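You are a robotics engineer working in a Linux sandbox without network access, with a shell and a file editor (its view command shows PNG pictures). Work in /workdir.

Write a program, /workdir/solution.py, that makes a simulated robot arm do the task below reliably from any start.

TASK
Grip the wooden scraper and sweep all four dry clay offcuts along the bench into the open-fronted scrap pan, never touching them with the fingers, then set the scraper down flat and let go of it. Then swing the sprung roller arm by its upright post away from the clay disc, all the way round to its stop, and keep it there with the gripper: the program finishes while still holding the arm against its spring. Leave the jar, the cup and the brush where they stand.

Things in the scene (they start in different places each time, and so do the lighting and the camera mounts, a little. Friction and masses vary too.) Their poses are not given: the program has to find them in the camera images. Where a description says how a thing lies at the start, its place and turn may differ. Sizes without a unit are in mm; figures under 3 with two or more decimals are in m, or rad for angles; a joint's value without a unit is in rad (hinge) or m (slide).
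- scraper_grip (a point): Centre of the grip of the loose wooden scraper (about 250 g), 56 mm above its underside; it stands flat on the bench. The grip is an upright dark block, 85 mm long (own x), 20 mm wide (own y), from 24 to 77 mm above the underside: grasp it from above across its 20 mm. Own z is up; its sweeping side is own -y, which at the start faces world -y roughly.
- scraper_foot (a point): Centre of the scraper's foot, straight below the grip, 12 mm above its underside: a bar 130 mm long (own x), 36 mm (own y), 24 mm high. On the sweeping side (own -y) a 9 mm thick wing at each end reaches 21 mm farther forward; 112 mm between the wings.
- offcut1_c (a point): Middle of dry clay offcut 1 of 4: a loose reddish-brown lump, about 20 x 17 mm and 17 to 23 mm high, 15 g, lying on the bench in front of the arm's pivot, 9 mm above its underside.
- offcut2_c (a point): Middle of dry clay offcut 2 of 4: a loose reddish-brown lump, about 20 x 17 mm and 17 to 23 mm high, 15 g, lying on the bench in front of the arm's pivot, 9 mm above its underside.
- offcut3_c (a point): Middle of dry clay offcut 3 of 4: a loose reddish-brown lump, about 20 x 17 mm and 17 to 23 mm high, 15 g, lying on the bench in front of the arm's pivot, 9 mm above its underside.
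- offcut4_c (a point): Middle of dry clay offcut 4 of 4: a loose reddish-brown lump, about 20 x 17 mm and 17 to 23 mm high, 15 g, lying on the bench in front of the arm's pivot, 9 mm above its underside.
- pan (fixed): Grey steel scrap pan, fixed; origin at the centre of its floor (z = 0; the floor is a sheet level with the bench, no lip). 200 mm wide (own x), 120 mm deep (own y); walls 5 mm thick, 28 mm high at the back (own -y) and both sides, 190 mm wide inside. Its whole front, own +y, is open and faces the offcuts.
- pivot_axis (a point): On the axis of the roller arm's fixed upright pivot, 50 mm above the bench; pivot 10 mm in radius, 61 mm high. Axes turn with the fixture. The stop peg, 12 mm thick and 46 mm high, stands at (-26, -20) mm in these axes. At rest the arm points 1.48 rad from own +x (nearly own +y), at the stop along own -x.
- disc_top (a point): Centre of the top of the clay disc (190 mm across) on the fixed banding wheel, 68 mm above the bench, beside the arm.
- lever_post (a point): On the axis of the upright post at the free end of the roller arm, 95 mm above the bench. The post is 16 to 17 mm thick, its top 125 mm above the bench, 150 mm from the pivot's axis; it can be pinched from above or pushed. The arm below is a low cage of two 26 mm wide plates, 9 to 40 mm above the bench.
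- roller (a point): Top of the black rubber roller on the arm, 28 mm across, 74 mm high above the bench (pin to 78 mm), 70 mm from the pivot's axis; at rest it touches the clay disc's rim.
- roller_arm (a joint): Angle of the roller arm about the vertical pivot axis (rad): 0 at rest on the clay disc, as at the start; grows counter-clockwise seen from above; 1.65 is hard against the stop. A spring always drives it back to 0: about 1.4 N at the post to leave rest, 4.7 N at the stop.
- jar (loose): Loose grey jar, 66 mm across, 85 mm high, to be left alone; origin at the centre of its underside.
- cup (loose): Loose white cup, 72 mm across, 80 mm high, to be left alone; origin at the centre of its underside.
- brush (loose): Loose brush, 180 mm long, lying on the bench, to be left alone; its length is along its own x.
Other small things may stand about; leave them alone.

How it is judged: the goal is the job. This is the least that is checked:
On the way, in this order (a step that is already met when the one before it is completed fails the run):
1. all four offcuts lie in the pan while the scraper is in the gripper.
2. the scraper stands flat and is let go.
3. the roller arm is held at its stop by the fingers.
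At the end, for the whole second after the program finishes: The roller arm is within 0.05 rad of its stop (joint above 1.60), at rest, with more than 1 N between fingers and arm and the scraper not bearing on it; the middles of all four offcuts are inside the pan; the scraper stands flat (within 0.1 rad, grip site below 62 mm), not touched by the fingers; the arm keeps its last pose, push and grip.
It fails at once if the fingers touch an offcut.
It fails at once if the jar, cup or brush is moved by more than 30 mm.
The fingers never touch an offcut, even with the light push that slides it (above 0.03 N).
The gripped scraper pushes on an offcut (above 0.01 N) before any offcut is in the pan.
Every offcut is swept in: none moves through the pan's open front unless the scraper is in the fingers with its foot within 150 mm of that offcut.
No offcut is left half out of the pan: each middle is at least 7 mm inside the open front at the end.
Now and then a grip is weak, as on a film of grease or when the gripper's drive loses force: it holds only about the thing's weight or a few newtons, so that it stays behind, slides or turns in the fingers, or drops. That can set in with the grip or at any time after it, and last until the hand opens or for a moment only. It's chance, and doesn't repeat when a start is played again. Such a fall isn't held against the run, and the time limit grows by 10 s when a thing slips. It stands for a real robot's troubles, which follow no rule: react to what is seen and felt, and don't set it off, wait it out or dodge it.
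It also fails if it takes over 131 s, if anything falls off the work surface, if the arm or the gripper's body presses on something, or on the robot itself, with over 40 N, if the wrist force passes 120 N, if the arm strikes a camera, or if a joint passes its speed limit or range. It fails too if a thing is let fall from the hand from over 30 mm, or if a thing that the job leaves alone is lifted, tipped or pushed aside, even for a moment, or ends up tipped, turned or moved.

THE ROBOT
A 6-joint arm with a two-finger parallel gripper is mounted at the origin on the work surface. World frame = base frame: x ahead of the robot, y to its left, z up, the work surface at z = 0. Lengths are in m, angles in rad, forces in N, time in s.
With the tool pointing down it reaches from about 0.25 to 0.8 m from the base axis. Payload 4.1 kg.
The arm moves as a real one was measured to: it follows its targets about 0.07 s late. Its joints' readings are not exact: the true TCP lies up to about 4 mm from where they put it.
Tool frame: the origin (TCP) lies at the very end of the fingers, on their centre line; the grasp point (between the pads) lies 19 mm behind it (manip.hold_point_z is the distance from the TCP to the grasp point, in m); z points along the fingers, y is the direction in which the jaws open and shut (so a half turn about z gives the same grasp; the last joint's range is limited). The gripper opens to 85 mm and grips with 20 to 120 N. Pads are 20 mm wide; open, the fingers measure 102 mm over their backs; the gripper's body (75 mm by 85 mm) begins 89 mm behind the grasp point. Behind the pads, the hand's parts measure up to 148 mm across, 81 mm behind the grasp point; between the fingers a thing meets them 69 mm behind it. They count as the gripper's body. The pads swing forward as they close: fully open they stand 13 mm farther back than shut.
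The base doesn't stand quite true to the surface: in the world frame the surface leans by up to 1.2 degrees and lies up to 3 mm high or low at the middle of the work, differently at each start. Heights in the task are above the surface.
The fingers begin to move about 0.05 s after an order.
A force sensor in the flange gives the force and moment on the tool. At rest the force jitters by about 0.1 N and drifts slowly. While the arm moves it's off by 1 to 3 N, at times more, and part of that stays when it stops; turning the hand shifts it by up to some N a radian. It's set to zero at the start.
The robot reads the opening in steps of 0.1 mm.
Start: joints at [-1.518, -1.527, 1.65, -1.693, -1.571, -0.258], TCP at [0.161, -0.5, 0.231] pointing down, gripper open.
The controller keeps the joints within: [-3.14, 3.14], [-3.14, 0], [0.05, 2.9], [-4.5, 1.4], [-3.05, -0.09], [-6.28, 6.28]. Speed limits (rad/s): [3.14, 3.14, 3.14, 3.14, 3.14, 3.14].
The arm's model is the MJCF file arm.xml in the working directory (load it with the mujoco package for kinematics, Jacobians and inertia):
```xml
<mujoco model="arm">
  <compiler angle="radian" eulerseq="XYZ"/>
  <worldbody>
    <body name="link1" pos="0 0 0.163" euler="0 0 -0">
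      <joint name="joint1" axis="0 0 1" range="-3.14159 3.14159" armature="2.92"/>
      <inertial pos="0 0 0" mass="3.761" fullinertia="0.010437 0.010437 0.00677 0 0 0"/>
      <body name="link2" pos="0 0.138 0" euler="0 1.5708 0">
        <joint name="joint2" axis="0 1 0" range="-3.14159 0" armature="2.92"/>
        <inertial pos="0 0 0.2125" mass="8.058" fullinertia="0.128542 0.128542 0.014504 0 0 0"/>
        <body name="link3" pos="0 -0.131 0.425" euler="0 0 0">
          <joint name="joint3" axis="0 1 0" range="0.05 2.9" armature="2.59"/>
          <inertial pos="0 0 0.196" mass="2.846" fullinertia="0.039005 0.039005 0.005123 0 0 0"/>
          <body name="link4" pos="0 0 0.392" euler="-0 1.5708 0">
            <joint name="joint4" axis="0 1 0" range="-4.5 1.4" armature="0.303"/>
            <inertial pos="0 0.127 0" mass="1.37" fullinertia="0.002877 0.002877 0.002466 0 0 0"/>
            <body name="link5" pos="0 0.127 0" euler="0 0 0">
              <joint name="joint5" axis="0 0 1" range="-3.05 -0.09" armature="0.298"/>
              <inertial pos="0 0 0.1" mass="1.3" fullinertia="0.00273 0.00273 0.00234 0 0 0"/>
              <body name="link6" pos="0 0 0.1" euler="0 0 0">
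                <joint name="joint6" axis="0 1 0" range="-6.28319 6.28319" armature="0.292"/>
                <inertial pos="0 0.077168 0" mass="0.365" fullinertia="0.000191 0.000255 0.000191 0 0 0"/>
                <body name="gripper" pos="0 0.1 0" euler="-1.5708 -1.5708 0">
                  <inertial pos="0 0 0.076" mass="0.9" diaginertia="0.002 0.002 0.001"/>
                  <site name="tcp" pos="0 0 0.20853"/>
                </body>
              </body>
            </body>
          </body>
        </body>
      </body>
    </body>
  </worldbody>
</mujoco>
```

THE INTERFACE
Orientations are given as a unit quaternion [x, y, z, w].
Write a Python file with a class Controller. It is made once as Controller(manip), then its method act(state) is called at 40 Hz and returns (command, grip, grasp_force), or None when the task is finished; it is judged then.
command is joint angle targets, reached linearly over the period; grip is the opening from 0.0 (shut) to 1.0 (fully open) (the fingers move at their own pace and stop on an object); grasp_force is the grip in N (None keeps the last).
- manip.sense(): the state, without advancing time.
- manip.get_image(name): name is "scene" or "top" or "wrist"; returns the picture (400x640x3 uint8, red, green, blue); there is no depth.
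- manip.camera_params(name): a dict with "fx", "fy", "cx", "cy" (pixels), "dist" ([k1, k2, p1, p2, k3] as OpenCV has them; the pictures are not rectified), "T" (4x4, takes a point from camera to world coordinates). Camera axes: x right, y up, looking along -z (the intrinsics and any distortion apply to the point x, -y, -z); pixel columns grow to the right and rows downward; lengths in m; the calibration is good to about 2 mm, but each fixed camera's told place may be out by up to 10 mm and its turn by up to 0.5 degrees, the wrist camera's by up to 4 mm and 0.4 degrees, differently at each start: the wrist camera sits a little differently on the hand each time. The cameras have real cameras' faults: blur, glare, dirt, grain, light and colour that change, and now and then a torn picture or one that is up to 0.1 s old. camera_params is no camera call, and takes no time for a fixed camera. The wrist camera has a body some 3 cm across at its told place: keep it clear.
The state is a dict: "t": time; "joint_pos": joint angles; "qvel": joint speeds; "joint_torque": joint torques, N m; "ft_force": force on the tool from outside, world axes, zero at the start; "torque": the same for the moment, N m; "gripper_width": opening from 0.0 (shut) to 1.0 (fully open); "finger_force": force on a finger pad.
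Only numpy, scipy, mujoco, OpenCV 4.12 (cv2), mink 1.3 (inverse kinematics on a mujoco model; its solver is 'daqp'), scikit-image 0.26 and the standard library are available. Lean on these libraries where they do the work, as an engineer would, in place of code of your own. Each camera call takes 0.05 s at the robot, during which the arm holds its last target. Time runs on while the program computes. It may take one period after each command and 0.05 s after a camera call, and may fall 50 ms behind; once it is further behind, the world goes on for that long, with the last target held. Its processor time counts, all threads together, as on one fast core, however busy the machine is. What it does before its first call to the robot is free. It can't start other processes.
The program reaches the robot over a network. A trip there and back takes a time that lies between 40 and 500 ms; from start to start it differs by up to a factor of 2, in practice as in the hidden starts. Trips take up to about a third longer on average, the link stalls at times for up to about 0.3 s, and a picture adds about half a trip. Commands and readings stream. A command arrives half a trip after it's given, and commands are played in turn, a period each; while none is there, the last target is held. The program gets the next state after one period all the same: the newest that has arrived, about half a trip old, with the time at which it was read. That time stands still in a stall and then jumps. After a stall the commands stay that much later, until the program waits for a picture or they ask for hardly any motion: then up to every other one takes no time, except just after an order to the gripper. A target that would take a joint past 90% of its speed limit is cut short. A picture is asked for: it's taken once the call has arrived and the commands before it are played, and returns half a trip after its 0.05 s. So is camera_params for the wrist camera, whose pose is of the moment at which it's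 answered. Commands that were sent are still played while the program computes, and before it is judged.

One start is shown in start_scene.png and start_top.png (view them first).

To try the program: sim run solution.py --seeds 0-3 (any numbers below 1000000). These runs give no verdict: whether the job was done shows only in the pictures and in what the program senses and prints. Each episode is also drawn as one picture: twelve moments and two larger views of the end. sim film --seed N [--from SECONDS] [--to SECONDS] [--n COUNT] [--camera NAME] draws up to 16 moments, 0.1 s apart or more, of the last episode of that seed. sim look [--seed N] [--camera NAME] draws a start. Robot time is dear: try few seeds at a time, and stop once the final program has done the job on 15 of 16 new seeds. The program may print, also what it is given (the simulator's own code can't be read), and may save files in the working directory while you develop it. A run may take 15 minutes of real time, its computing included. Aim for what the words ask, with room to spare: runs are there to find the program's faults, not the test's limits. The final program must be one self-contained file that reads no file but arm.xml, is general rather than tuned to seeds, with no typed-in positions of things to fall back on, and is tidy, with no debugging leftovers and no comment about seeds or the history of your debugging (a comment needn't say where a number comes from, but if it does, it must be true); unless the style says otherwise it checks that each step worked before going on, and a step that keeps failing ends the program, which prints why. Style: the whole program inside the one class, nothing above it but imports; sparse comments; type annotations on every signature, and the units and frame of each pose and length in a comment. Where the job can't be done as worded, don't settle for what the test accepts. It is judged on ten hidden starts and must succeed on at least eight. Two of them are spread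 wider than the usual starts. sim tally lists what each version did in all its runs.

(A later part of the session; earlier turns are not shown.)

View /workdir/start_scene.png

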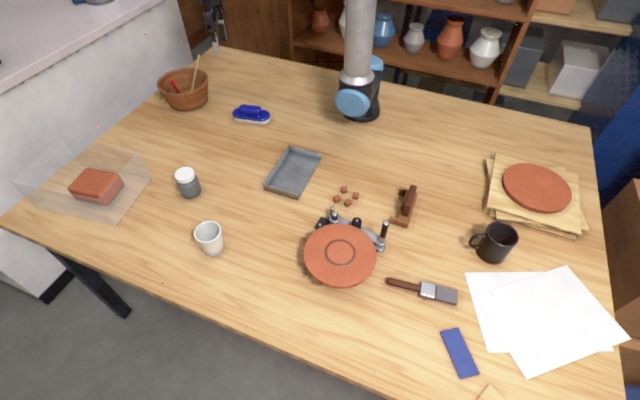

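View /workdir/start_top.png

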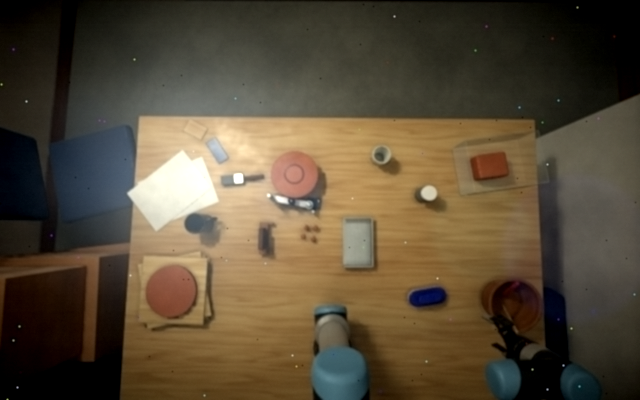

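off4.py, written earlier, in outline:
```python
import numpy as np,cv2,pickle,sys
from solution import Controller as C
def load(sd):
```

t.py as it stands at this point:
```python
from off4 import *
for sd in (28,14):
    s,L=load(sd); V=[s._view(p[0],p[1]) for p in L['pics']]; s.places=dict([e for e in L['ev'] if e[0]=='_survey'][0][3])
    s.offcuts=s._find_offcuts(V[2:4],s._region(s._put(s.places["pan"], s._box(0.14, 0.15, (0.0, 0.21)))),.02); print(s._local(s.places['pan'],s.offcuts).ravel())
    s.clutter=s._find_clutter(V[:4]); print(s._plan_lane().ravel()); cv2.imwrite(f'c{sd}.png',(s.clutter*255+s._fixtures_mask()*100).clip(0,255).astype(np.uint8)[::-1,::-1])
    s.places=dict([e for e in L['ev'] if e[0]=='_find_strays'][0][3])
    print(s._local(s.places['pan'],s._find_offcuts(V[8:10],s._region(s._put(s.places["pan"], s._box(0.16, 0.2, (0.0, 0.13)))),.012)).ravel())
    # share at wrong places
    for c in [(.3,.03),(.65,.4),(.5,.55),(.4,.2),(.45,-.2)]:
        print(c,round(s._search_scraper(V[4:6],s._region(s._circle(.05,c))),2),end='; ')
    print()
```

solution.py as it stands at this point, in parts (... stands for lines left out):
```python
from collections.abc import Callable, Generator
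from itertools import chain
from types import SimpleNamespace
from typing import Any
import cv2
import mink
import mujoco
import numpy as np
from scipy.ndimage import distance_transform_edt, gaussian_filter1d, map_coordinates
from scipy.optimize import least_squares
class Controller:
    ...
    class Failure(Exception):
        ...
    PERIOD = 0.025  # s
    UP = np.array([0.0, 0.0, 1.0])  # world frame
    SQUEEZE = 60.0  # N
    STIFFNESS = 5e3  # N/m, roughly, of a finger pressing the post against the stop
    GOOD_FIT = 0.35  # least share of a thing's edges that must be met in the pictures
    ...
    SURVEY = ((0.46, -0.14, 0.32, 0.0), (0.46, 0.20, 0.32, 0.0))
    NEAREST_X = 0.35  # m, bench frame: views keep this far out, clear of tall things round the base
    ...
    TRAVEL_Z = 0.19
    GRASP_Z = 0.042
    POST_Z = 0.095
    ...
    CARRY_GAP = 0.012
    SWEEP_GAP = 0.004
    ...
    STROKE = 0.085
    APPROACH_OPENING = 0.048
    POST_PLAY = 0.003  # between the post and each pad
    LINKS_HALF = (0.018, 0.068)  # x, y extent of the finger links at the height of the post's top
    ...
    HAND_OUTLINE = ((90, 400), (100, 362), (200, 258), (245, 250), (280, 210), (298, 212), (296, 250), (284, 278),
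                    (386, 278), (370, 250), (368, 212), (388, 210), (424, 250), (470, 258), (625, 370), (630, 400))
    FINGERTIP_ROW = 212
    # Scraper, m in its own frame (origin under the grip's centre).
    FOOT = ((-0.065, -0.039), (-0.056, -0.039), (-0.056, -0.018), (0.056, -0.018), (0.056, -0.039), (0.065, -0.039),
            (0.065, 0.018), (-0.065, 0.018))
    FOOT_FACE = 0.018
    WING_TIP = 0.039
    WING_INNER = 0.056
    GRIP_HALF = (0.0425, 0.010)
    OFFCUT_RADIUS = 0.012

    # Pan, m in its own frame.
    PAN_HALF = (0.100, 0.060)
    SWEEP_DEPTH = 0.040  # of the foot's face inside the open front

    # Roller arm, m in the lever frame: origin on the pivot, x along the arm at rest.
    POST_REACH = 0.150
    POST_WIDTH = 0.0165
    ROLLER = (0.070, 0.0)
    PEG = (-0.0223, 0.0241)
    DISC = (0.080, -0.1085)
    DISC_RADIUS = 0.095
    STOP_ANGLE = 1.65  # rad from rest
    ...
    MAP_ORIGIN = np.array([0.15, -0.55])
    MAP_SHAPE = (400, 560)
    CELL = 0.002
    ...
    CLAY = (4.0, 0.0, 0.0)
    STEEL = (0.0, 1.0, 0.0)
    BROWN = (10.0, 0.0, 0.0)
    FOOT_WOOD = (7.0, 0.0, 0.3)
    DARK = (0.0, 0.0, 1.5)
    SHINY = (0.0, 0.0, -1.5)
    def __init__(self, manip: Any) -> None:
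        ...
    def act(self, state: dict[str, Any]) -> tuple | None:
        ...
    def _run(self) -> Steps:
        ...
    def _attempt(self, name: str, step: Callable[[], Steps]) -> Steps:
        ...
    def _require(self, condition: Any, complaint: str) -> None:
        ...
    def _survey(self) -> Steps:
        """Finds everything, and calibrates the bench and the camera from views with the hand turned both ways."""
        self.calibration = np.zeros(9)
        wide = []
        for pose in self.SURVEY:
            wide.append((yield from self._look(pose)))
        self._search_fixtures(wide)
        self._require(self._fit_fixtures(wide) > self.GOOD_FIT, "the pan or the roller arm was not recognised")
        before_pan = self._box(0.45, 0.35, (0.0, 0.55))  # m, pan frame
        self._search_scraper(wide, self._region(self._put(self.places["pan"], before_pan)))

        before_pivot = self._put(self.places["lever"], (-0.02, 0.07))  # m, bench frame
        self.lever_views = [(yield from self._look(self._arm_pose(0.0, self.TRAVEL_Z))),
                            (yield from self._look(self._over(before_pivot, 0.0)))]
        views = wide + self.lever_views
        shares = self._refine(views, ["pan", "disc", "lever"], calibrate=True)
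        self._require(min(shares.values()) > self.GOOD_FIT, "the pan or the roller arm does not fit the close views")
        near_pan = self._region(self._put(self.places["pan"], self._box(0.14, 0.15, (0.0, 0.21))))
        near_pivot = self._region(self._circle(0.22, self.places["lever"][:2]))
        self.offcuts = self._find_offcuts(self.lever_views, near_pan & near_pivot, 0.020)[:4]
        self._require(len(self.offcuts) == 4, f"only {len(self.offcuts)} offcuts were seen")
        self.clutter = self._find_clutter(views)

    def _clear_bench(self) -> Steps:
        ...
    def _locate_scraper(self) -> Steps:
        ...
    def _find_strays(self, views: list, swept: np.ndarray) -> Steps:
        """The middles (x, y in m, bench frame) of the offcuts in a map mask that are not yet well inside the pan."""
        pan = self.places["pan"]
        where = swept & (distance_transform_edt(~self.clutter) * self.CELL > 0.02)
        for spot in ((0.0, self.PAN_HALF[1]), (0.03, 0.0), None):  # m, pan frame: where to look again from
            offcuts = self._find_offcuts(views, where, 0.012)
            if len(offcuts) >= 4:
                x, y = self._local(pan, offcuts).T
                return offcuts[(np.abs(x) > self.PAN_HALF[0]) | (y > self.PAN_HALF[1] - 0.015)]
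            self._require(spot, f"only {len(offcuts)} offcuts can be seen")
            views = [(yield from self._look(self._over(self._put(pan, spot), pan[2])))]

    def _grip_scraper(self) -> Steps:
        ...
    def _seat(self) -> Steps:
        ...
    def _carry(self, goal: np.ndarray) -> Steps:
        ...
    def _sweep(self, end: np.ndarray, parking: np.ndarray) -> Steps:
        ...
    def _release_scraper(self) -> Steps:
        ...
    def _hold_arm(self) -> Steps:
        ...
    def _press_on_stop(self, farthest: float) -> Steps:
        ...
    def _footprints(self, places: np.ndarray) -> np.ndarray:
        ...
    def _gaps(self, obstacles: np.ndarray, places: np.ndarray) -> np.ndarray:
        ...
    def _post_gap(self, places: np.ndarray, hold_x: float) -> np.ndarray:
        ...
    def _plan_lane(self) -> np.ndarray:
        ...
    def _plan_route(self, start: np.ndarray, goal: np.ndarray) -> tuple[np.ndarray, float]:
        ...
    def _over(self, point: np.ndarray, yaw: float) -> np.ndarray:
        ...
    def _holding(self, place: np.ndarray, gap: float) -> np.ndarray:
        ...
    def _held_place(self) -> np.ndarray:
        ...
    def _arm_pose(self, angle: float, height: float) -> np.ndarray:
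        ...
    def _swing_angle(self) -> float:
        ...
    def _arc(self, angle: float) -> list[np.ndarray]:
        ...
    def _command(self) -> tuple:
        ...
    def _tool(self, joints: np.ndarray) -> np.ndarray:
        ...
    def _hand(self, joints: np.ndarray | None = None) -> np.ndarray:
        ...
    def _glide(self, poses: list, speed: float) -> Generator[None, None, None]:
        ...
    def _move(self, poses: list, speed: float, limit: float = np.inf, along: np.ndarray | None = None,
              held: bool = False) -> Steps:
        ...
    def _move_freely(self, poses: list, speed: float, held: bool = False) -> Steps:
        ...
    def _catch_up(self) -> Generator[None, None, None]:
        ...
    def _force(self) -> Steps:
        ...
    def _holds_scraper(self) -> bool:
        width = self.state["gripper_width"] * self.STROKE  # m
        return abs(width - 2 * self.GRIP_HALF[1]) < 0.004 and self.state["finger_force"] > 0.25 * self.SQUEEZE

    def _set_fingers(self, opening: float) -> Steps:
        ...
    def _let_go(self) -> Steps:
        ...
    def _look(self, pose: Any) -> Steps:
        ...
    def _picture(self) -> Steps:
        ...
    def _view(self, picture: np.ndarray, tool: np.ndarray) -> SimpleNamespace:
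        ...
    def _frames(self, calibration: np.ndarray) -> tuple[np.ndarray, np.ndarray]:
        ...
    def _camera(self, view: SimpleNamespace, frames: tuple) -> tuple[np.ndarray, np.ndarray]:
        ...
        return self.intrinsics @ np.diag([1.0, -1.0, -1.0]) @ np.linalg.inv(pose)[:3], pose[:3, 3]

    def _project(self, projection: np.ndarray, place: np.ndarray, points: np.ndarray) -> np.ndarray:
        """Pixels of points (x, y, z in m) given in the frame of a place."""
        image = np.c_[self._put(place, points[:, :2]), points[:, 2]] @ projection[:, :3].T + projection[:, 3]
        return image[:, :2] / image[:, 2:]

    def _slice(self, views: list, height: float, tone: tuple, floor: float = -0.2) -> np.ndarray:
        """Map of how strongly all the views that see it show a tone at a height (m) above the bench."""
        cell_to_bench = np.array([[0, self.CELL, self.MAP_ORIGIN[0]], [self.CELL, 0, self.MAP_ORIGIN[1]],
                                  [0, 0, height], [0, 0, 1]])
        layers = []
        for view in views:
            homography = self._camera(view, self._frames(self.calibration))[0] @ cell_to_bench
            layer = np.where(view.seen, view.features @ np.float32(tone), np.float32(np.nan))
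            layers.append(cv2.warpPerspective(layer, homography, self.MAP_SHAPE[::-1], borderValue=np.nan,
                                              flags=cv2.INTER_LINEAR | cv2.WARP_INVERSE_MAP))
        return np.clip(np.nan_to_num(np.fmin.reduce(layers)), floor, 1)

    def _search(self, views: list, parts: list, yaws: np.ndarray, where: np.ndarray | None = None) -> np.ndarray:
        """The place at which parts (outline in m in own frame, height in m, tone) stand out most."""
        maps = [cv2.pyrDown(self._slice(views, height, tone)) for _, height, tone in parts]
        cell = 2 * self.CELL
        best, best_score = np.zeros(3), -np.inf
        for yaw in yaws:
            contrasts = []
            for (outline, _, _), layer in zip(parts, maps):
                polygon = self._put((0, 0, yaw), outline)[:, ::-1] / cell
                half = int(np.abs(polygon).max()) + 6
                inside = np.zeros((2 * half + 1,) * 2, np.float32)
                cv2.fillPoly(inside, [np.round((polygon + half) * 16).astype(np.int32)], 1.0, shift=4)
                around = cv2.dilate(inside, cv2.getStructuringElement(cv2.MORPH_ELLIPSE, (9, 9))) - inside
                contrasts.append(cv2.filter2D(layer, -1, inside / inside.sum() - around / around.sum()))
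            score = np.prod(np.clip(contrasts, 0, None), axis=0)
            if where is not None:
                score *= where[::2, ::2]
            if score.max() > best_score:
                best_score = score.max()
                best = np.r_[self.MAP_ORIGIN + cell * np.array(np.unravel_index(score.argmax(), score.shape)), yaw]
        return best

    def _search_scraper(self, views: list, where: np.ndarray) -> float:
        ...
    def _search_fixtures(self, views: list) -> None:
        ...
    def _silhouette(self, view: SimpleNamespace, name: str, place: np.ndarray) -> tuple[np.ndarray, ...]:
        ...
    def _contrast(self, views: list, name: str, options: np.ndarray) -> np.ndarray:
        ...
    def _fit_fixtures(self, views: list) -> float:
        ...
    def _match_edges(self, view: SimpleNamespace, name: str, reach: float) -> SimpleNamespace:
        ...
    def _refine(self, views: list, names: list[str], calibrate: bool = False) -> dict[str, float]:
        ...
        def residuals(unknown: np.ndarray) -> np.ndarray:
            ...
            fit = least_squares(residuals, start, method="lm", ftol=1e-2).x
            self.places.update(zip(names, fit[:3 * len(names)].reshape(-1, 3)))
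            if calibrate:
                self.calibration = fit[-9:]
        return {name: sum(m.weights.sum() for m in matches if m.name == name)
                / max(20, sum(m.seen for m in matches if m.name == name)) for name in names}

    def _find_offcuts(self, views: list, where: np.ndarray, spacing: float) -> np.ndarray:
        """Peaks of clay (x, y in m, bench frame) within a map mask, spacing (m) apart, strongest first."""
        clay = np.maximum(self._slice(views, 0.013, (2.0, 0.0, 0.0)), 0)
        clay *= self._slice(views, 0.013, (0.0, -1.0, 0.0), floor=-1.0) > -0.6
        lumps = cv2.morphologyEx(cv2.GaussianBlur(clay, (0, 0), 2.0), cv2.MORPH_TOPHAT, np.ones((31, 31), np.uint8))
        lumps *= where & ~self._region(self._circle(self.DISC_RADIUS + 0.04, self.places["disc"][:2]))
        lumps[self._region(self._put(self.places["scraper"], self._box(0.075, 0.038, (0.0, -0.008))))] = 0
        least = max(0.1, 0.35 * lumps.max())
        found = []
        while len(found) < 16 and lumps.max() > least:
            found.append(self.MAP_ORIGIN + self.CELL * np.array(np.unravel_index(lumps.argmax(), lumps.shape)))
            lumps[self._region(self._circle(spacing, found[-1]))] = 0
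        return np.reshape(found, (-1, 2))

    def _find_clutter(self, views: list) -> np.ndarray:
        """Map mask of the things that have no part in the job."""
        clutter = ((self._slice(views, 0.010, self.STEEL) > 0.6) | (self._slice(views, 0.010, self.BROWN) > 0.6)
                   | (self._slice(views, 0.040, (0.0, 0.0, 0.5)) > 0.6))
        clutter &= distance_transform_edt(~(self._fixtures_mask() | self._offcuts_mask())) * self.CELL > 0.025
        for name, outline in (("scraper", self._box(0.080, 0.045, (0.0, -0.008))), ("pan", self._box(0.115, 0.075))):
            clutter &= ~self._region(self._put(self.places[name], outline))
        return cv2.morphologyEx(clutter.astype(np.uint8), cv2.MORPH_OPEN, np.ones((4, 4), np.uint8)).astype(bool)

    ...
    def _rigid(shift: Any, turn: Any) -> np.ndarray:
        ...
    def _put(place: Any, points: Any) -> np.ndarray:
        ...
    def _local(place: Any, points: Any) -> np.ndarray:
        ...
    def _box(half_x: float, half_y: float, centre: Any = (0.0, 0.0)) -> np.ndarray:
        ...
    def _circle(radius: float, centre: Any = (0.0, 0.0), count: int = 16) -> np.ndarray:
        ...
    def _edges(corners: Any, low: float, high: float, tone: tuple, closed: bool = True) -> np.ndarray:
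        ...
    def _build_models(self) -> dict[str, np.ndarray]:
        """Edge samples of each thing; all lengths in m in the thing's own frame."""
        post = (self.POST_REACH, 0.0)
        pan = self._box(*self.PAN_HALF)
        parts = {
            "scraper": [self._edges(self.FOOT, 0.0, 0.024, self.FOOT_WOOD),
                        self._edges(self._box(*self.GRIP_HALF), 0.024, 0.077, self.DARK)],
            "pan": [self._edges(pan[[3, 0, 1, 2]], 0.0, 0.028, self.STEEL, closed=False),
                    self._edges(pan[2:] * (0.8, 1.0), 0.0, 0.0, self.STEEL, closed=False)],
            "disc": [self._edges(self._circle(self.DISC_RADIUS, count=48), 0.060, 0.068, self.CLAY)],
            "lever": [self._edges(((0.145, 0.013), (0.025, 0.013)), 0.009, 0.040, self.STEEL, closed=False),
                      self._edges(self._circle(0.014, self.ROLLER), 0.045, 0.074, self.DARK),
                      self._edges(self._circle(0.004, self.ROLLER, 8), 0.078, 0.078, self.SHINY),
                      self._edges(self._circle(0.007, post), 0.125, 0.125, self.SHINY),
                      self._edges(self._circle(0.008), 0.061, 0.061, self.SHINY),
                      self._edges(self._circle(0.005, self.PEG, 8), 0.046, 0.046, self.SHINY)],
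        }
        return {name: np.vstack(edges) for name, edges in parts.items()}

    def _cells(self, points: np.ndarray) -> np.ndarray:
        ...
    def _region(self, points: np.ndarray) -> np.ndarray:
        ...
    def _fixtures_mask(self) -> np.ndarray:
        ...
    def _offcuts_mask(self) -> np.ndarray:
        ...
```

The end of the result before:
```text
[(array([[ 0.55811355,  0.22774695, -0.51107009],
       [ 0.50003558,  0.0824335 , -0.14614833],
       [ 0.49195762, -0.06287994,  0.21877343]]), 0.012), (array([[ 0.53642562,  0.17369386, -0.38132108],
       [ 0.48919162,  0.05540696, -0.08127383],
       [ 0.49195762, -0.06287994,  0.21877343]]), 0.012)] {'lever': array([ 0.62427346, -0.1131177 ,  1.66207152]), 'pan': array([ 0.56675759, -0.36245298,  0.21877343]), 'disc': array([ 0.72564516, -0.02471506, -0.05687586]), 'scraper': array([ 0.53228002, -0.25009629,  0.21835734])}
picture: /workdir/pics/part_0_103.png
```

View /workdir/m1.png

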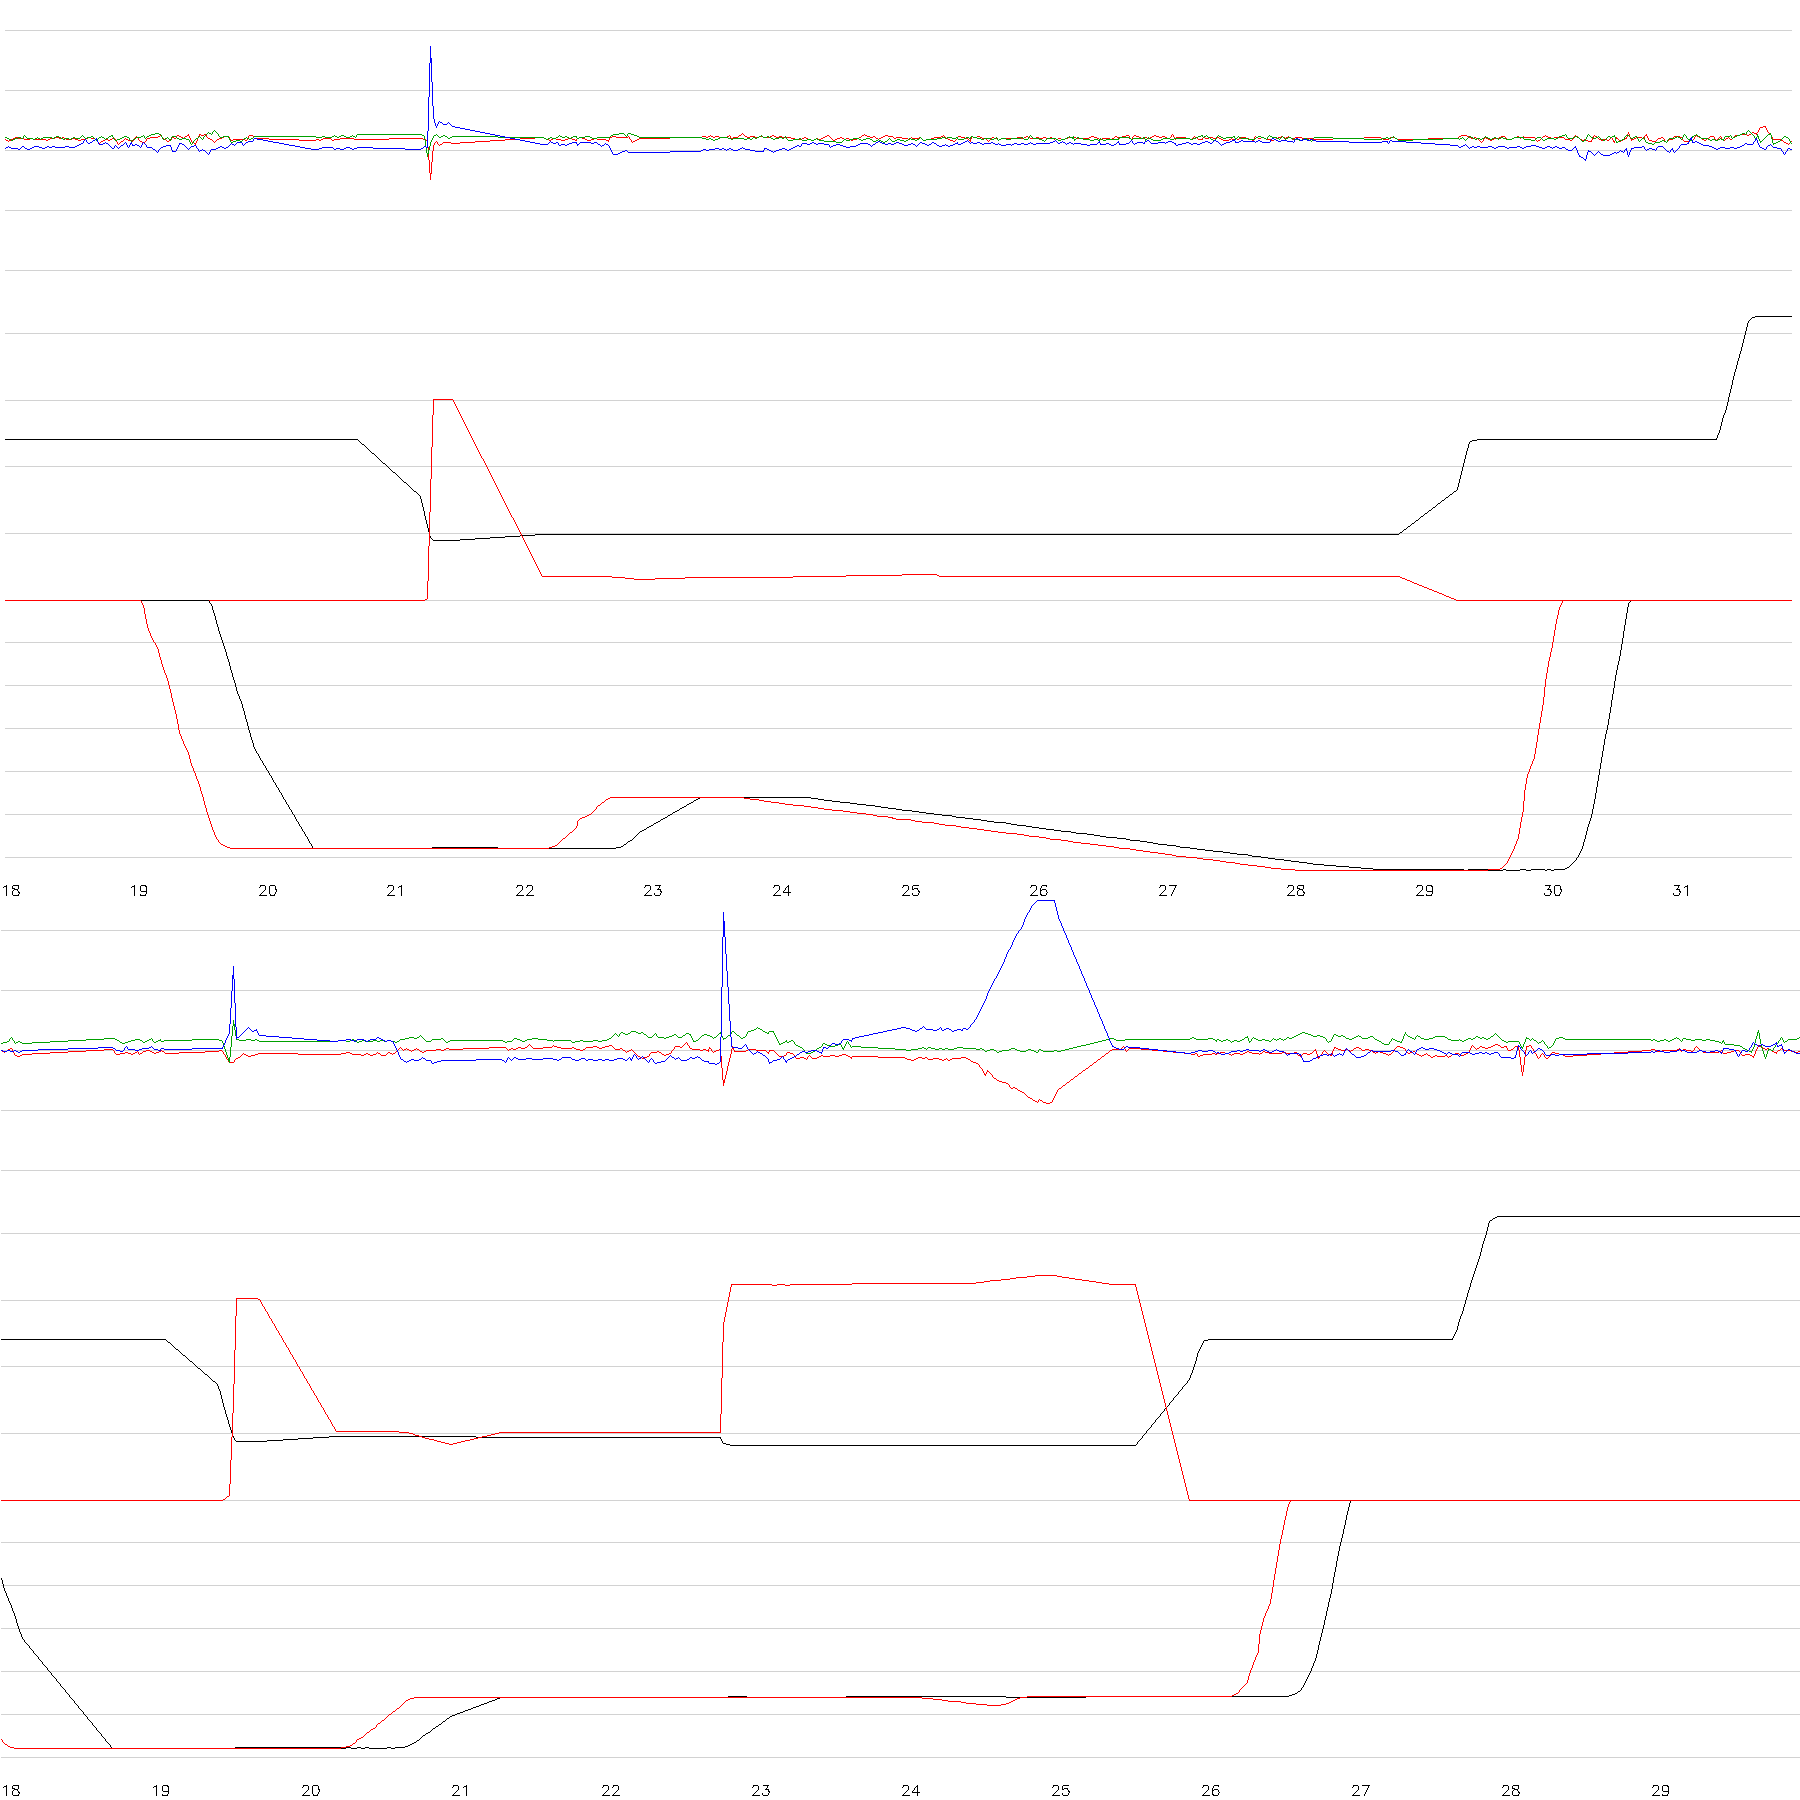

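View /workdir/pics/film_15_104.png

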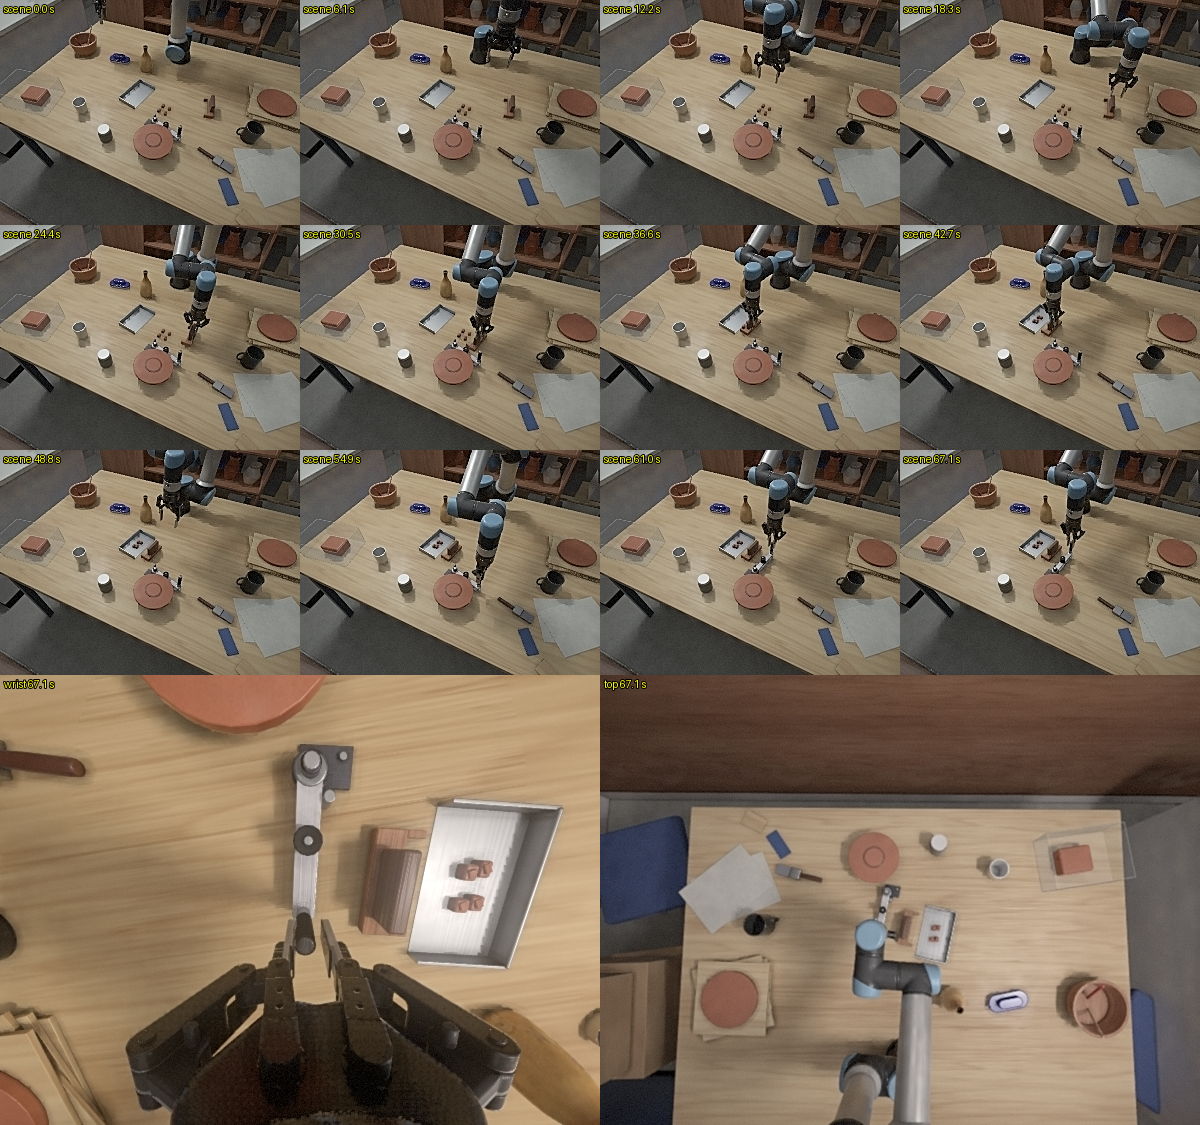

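```bash
cd /workdir; cat > t.py <<'E'
from off4 import *
rows=[]
for sd in sys.argv[1:]:
    s,L=load(sd); e=[e for e in L['ev'] if e[0]=='_find_strays'][-1]; s.places=dict(e[3])
    P=[p for p in L['pics'] if p[2]<=e[1]][-2:]; V=[s._view(p[0],p[1]) for p in P]
    c=s._cells(s._put(s.places['pan'],(0,0.01))).astype(int); sl=np.s_[c[0]-40:c[0]+40,c[1]-40:c[1]+40]
    row=[]
    for v,p in zip(V,P):
        u=s._project(s._camera(v,s._frames(s.calibration))[0],s.places['pan'],np.array([[0,.01,0]]))[0].astype(int)
        row.append(p[0][u[1]-40:u[1]+40,u[0]-40:u[0]+40,::-1])
    for vv in ([V[0]],[V[1]],V):
      for t in ((2,0,0),(0,-1,0)):
        m=s._slice(vv,.013,t,-1)[sl][::-1,::-1]; row.append(cv2.cvtColor(np.clip(m*(400 if t[0] else 128)+(60 if t[0] else 128),0,255).astype(np.uint8),cv2.COLOR_GRAY2BGR))
    rows.append(np.hstack(row))
cv2.imwrite('m.png',cv2.resize(np.vstack(rows),None,fx=3,fy=3,interpolation=cv2.INTER_CUBIC))
E
python t.py 104 102 101 103 105 100 14 28
```

View /workdir/m.png

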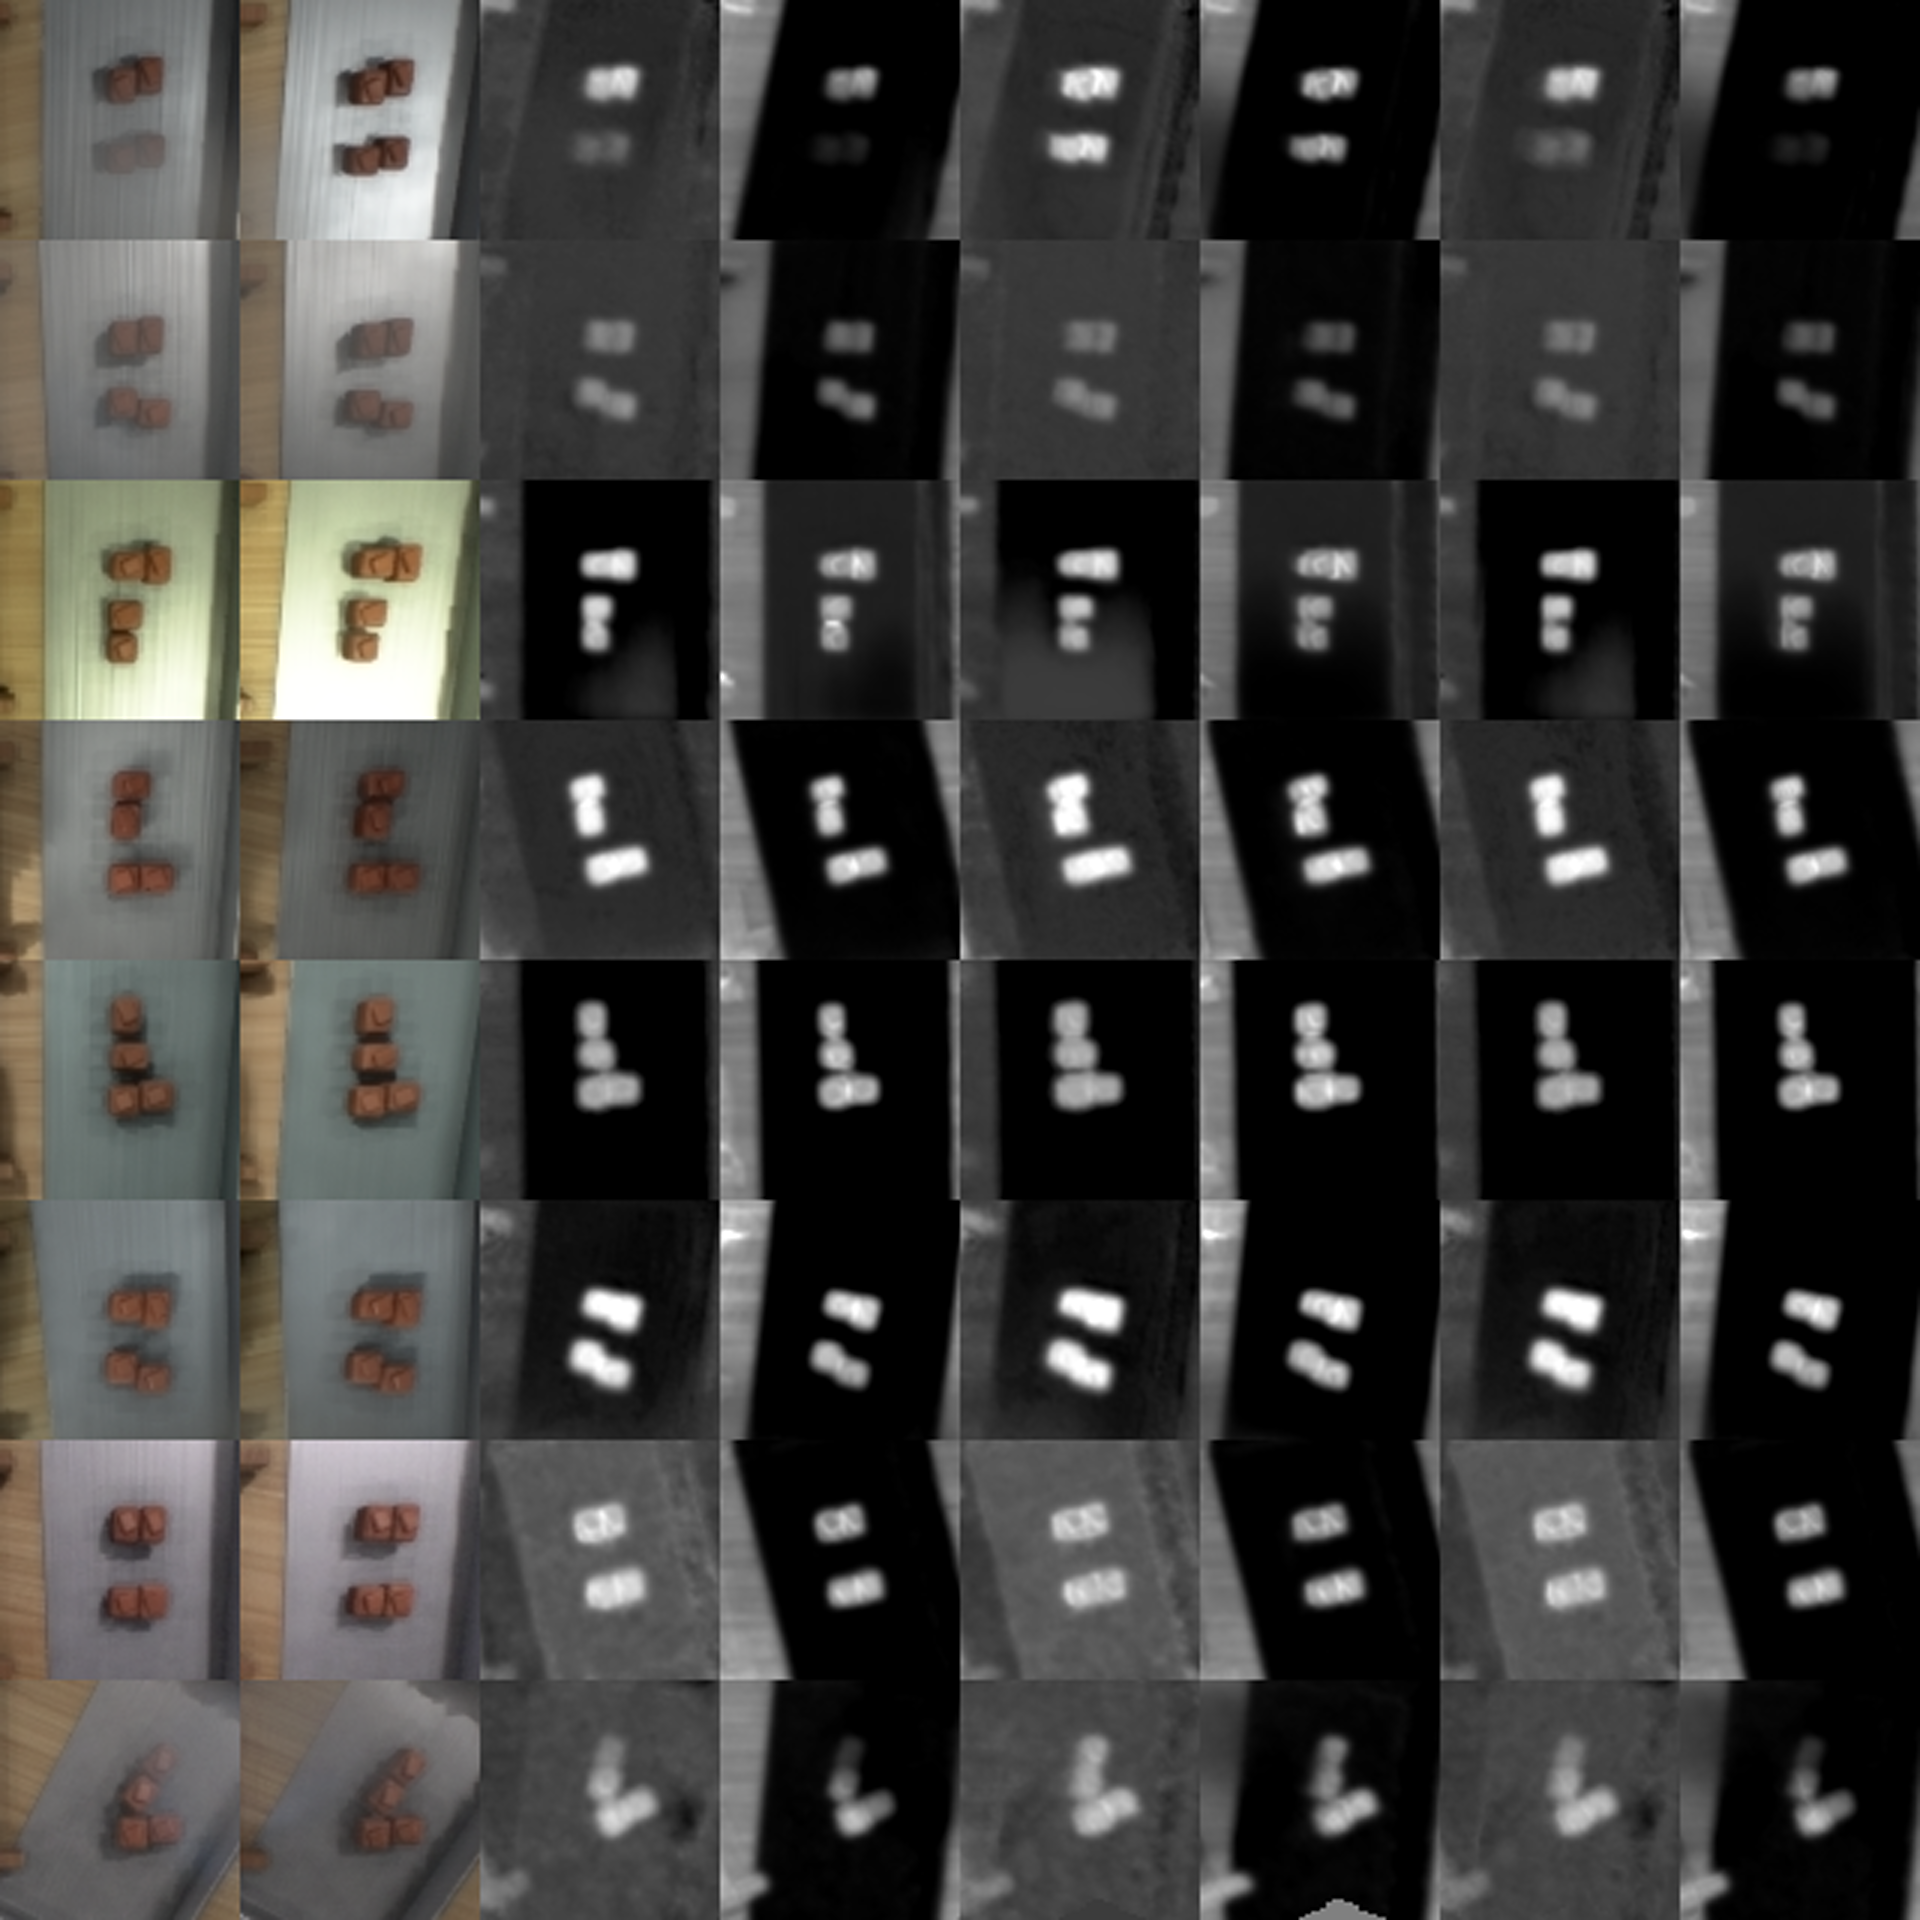

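```bash
cd /workdir; python - <<'E'
s=open('solution.py').read()
def rep(a,b):
    global s
    assert s.count(a)==1,(a,s.count(a)); s=s.replace(a,b)
a=s.index("    def _slice"); b=s.index("    def _search(")
s=s[:a]+'''    def _layers(self, views: list, height: float, tone: tuple) -> np.ndarray:
        """A map per view of how strongly it shows a tone at a height (m) above the bench; NaN where unseen."""
        cell_to_bench = np.array([[0, self.CELL, self.MAP_ORIGIN[0]], [self.CELL, 0, self.MAP_ORIGIN[1]],
                                  [0, 0, height], [0, 0, 1]])
        layers = []
        for view in views:
            homography = self._camera(view, self._frames(self.calibration))[0] @ cell_to_bench
            layer = np.where(view.seen, view.features @ np.float32(tone), np.float32(np.nan))
            layers.append(cv2.warpPerspective(layer, homography, self.MAP_SHAPE[::-1], borderValue=np.nan,
                                              flags=cv2.INTER_LINEAR | cv2.WARP_INVERSE_MAP))
        return np.array(layers)

    def _slice(self, views: list, height: float, tone: tuple) -> np.ndarray:
        """Map of how strongly all the views that see it show a tone at a height (m) above the bench."""
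        return np.clip(np.nan_to_num(np.fmin.reduce(self._layers(views, height, tone))), -0.2, 1)

'''+s[b:]
a=s.index("    def _find_offcuts"); b=s.index("    def _find_clutter")
s=s[:a]+'''    def _find_offcuts(self, views: list, where: np.ndarray) -> tuple[np.ndarray, float]:
        """Clay within a map mask: its peaks (x, y in m, bench frame), strongest first, and its area (m^2)."""
        height = 0.013  # m
        layers = np.maximum(self._layers(views, height, self.CLAY), 0)
        clay = np.nansum(layers, axis=0) / np.maximum(np.isfinite(layers).sum(axis=0), 1)
        clay = cv2.GaussianBlur(np.float32(clay), (0, 0), 1.5)
        clay = cv2.morphologyEx(clay, cv2.MORPH_TOPHAT, np.ones((31, 31), np.uint8))
        clay *= where & ~self._region(self._circle(self.DISC_RADIUS + 0.04, self.places["disc"][:2]))
        foot = self._put(self.places["scraper"], self._box(0.075, 0.038, (0.0, -0.008)))
        grip = self._put(self.places["scraper"], self._box(0.050, 0.018))
        for view in views:
            eye = self._camera(view, self._frames(self.calibration))[1]
            hidden = np.vstack([foot, eye[:2] + (grip - eye[:2]) * (eye[2] - height) / (eye[2] - self.SCRAPER_TOP)])
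            clay[self._region(cv2.convexHull(np.float32(hidden))[:, 0])] = 0
        top = cv2.dilate(clay, np.ones((13, 13), np.uint8))
        clay *= (top > max(0.2, 0.25 * clay.max())) & (clay > 0.5 * top)
        area = np.count_nonzero(clay) * self.CELL ** 2
        peaks = []
        while clay.any():
            peaks.append(self.MAP_ORIGIN + self.CELL * np.array(np.unravel_index(clay.argmax(), clay.shape)))
            clay[self._region(self._circle(0.020, peaks[-1]))] = 0
        return np.reshape(peaks, (-1, 2)), area

'''+s[b:]
rep("0.024, 0.077, self.DARK","0.024, self.SCRAPER_TOP, self.DARK")
rep("    OFFCUT_RADIUS = 0.012\n","    SCRAPER_TOP = 0.077\n\n    OFFCUT_RADIUS = 0.012  # m\n    OFFCUT_AREA = 0.020 * 0.017  # m^2\n")
rep("near_pan & near_pivot, 0.020)[:4]","near_pan & near_pivot)[0][:4]")
rep('''            offcuts = self._find_offcuts(views, where, 0.012)
            if len(offcuts) >= 4:
                x, y = self._local(pan, offcuts).T
                return offcuts[(np.abs(x) > self.PAN_HALF[0]) | (y > self.PAN_HALF[1] - 0.015)]
            self._require(spot, f"only {len(offcuts)} offcuts can be seen")
''','''            peaks, area = self._find_offcuts(views, where)
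            if area > 3.3 * self.OFFCUT_AREA:
                x, y = self._local(pan, peaks).T
                return peaks[(np.abs(x) > self.PAN_HALF[0]) | (y > self.PAN_HALF[1] - 0.015)]
            self._require(spot, "not all four offcuts can be seen")
''')
rep("> 0.25 * self.SQUEEZE","> 0.6 * self.SQUEEZE")
open('solution.py','w').write(s)
E
cat > t.py <<'E'
from off4 import *
for sd in sys.argv[1:]:
    s,L=load(sd); V=[s._view(p[0],p[1]) for p in L['pics']]; s.places=dict([e for e in L['ev'] if e[0]=='_survey'][0][3])
    p,a=s._find_offcuts(V[2:4],s._region(s._put(s.places["pan"], s._box(0.14, 0.15, (0.0, 0.21))))&s._region(s._circle(.22,s.places['lever'][:2])))
    old=[e for e in L['ev'] if e[0]=='_find_offcuts'][0][2]
    if isinstance(old,tuple): old=old[0]
    print(sd,'survey',len(p),round(a/s.OFFCUT_AREA,2),np.linalg.norm(p[:,None]-old[None,:4],axis=2).min(1))
    e=[e for e in L['ev'] if e[0]=='_find_strays'][-1]; s.places=dict(e[3])
    V=[v for v,p in zip(V,L['pics']) if p[2]<=e[1]][-2:]
    for vv in (V,V[:1],V[1:]):
      p,a=s._find_offcuts(vv,s._region(s._put(s.places["pan"], s._box(0.11, 0.2, (0.0, 0.13))))); print('    ',len(p),round(a/s.OFFCUT_AREA,2),s._local(s.places['pan'],p)[:,1])
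E
python t.py 104 102 101 103 105 100 14 28
```

```text
104 survey 4 3.84 [0.002 0.002 0.    0.002]
     4 3.22 [ 0.0005  0.0192 -0.005   0.0137]
     2 1.62 [-0.0015  0.0172]
     4 3.26 [ 0.0005 -0.0011  0.0192  0.0176]
102 survey 4 3.84 [0.002  0.002  0.0028 0.002 ]
     4 3.45 [-0.0094  0.0095  0.0088 -0.0116]
     4 3.4 [-0.0094  0.0114  0.0088 -0.0116]
     3 3.39 [ 0.0093 -0.0114  0.0068]
101 survey 4 3.89 [0.0028 0.     0.002  0.002 ]
     4 2.71 [-0.0043  0.0097  0.0117  0.0157]
     4 2.59 [-0.0043  0.0117  0.0117  0.0157]
     4 2.8 [-0.0043  0.0097  0.0157  0.0117]
103 survey 4 3.61 [0.002 0.    0.    0.002]
     3 3.98 [0.001  0.0117 0.0069]
     4 3.72 [ 0.003   0.0117  0.0069 -0.0178]
     5 4.34 [ 0.001   0.0078  0.0145  0.0214 -0.0198]
105 survey 4 3.87 [0.    0.002 0.002 0.   ]
     3 4.09 [0.0021 0.0078 0.0114]
     3 3.73 [0.0021 0.0078 0.0114]
     3 4.52 [0.0021 0.0114 0.0098]
100 survey 4 4.15 [0.    0.    0.002 0.   ]
     4 3.81 [-0.0024  0.0053  0.0179 -0.0138]
     4 3.61 [-0.0024  0.0075 -0.0116  0.0179]
     5 4.01 [-0.0044  0.005   0.016  -0.014   0.0241]
14 survey 4 3.86 [0.     0.002  0.0028 0.    ]
     5 5.26 [ 0.0149 -0.0004 -0.0075  0.0195  0.2028]
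     7 5.24 [ 0.0008 -0.0004  0.0212  0.0195  0.2048  0.2256  0.1868]
     6 5.51 [ 0.0153 -0.0023 -0.007   0.018   0.2213  0.199 ]
28 survey 4 3.98 [0.    0.002 0.    0.   ]
     4 4.39 [-0.0032 -0.02    0.005   0.0032]
     4 4.04 [-0.0032 -0.02    0.005   0.0032]
     4 4.62 [-0.0122  0.0034  0.0017  0.0045]
```

```bash
cd /workdir; python - <<'E'
s=open('solution.py').read()
a=s.index("        layers = np.maximum(self._layers"); b=s.index("    def _find_clutter")
s=s[:a]+'''        lever = self._box(0.125, 0.14, (0.065, -0.095))  # m, lever frame: round the arm and the disc
        where = where & ~self._region(self._put(self.places["lever"], lever))
        foot = self._put(self.places["scraper"], self._box(0.075, 0.038, (0.0, -0.008)))
        grip = self._put(self.places["scraper"], self._box(0.050, 0.018))
        for view in views:
            eye = self._camera(view, self._frames(self.calibration))[1]
            behind = eye[:2] + (grip - eye[:2]) * (eye[2] - height) / (eye[2] - self.SCRAPER_TOP)
            where &= ~self._region(cv2.convexHull(np.float32(np.vstack([foot, behind])))[:, 0])

        layers = self._layers(views, height, self.CLAY)
        mean = np.nansum(layers, axis=0) / np.maximum(np.isfinite(layers).sum(axis=0), 1)
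        redness = cv2.GaussianBlur(np.float32(mean), (0, 0), 1.5)
        clay = cv2.morphologyEx(redness, cv2.MORPH_TOPHAT, np.ones((31, 31), np.uint8)) * where
        nearby = np.ones((11, 11), np.uint8)
        strength = cv2.dilate(np.minimum(clay, redness), nearby)
        clay *= (strength > max(0.2, 0.25 * strength.max())) & (clay > 0.5 * cv2.dilate(clay, nearby))
        area = np.count_nonzero(clay) * self.CELL ** 2
        peaks = []
        while clay.any():
            peaks.append(self.MAP_ORIGIN + self.CELL * np.array(np.unravel_index(clay.argmax(), clay.shape)))
            clay[self._region(self._circle(0.020, peaks[-1]))] = 0
        return np.reshape(peaks, (-1, 2)), area

'''+s[b:]
s=s.replace("area > 3.3 *","area > 3.1 *")
open('solution.py','w').write(s)
E
python t.py 104 102 101 103 105 100 14 28
```

```text
104 survey 4 3.87 [0.002 0.002 0.    0.002]
     4 3.65 [ 0.0005  0.0192 -0.005   0.0137]
     2 1.76 [-0.0015  0.0172]
     4 3.67 [ 0.0005 -0.0011  0.0192  0.0176]
102 survey 4 3.95 [0.002  0.002  0.0028 0.002 ]
     4 3.56 [-0.0094  0.0095  0.0088 -0.0116]
     4 3.58 [-0.0094  0.0114  0.0088 -0.0116]
     4 3.66 [ 0.0093 -0.0114  0.0068 -0.0136]
101 survey 4 4.06 [0.0028 0.002  0.     0.002 ]
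     4 3.52 [-0.0043  0.0097  0.0157  0.0117]
     4 3.46 [-0.0043  0.0117  0.0117  0.0157]
     4 3.61 [-0.0043  0.0097  0.0157  0.0117]
103 survey 4 3.69 [0.    0.002 0.    0.002]
     5 4.33 [ 0.001   0.0117  0.0069  0.0214 -0.0198]
     4 3.93 [ 0.003   0.0117  0.0069 -0.0178]
     5 4.66 [ 0.0078  0.001   0.0145  0.0214 -0.0198]
105 survey 4 3.96 [0.    0.002 0.002 0.   ]
     5 5.53 [ 0.0021  0.0078  0.0114 -0.0179  0.0222]
     5 5.25 [ 0.0021  0.0078  0.0114 -0.0179  0.0222]
     5 6.0 [ 0.0021  0.0114  0.0098  0.0222 -0.0179]
100 survey 4 4.2 [0.    0.    0.002 0.   ]
     4 4.48 [-0.0024  0.0053  0.0179 -0.0138]
     4 4.24 [-0.0024  0.0075 -0.0116  0.0179]
     5 4.69 [-0.0044  0.005   0.016  -0.014   0.0241]
14 survey 4 4.01 [0.     0.002  0.0028 0.    ]
     4 4.48 [ 0.0149 -0.0004 -0.0075  0.0195]
     4 4.32 [ 0.0008 -0.0004  0.0212  0.0195]
     4 4.65 [ 0.0153 -0.0023 -0.007   0.018 ]
28 survey 4 4.15 [0.    0.002 0.    0.   ]
     4 4.44 [-0.0032 -0.02    0.005   0.0032]
     4 4.15 [-0.0032 -0.02    0.005   0.0032]
     4 4.74 [-0.0122  0.0034  0.0017  0.0045]
```

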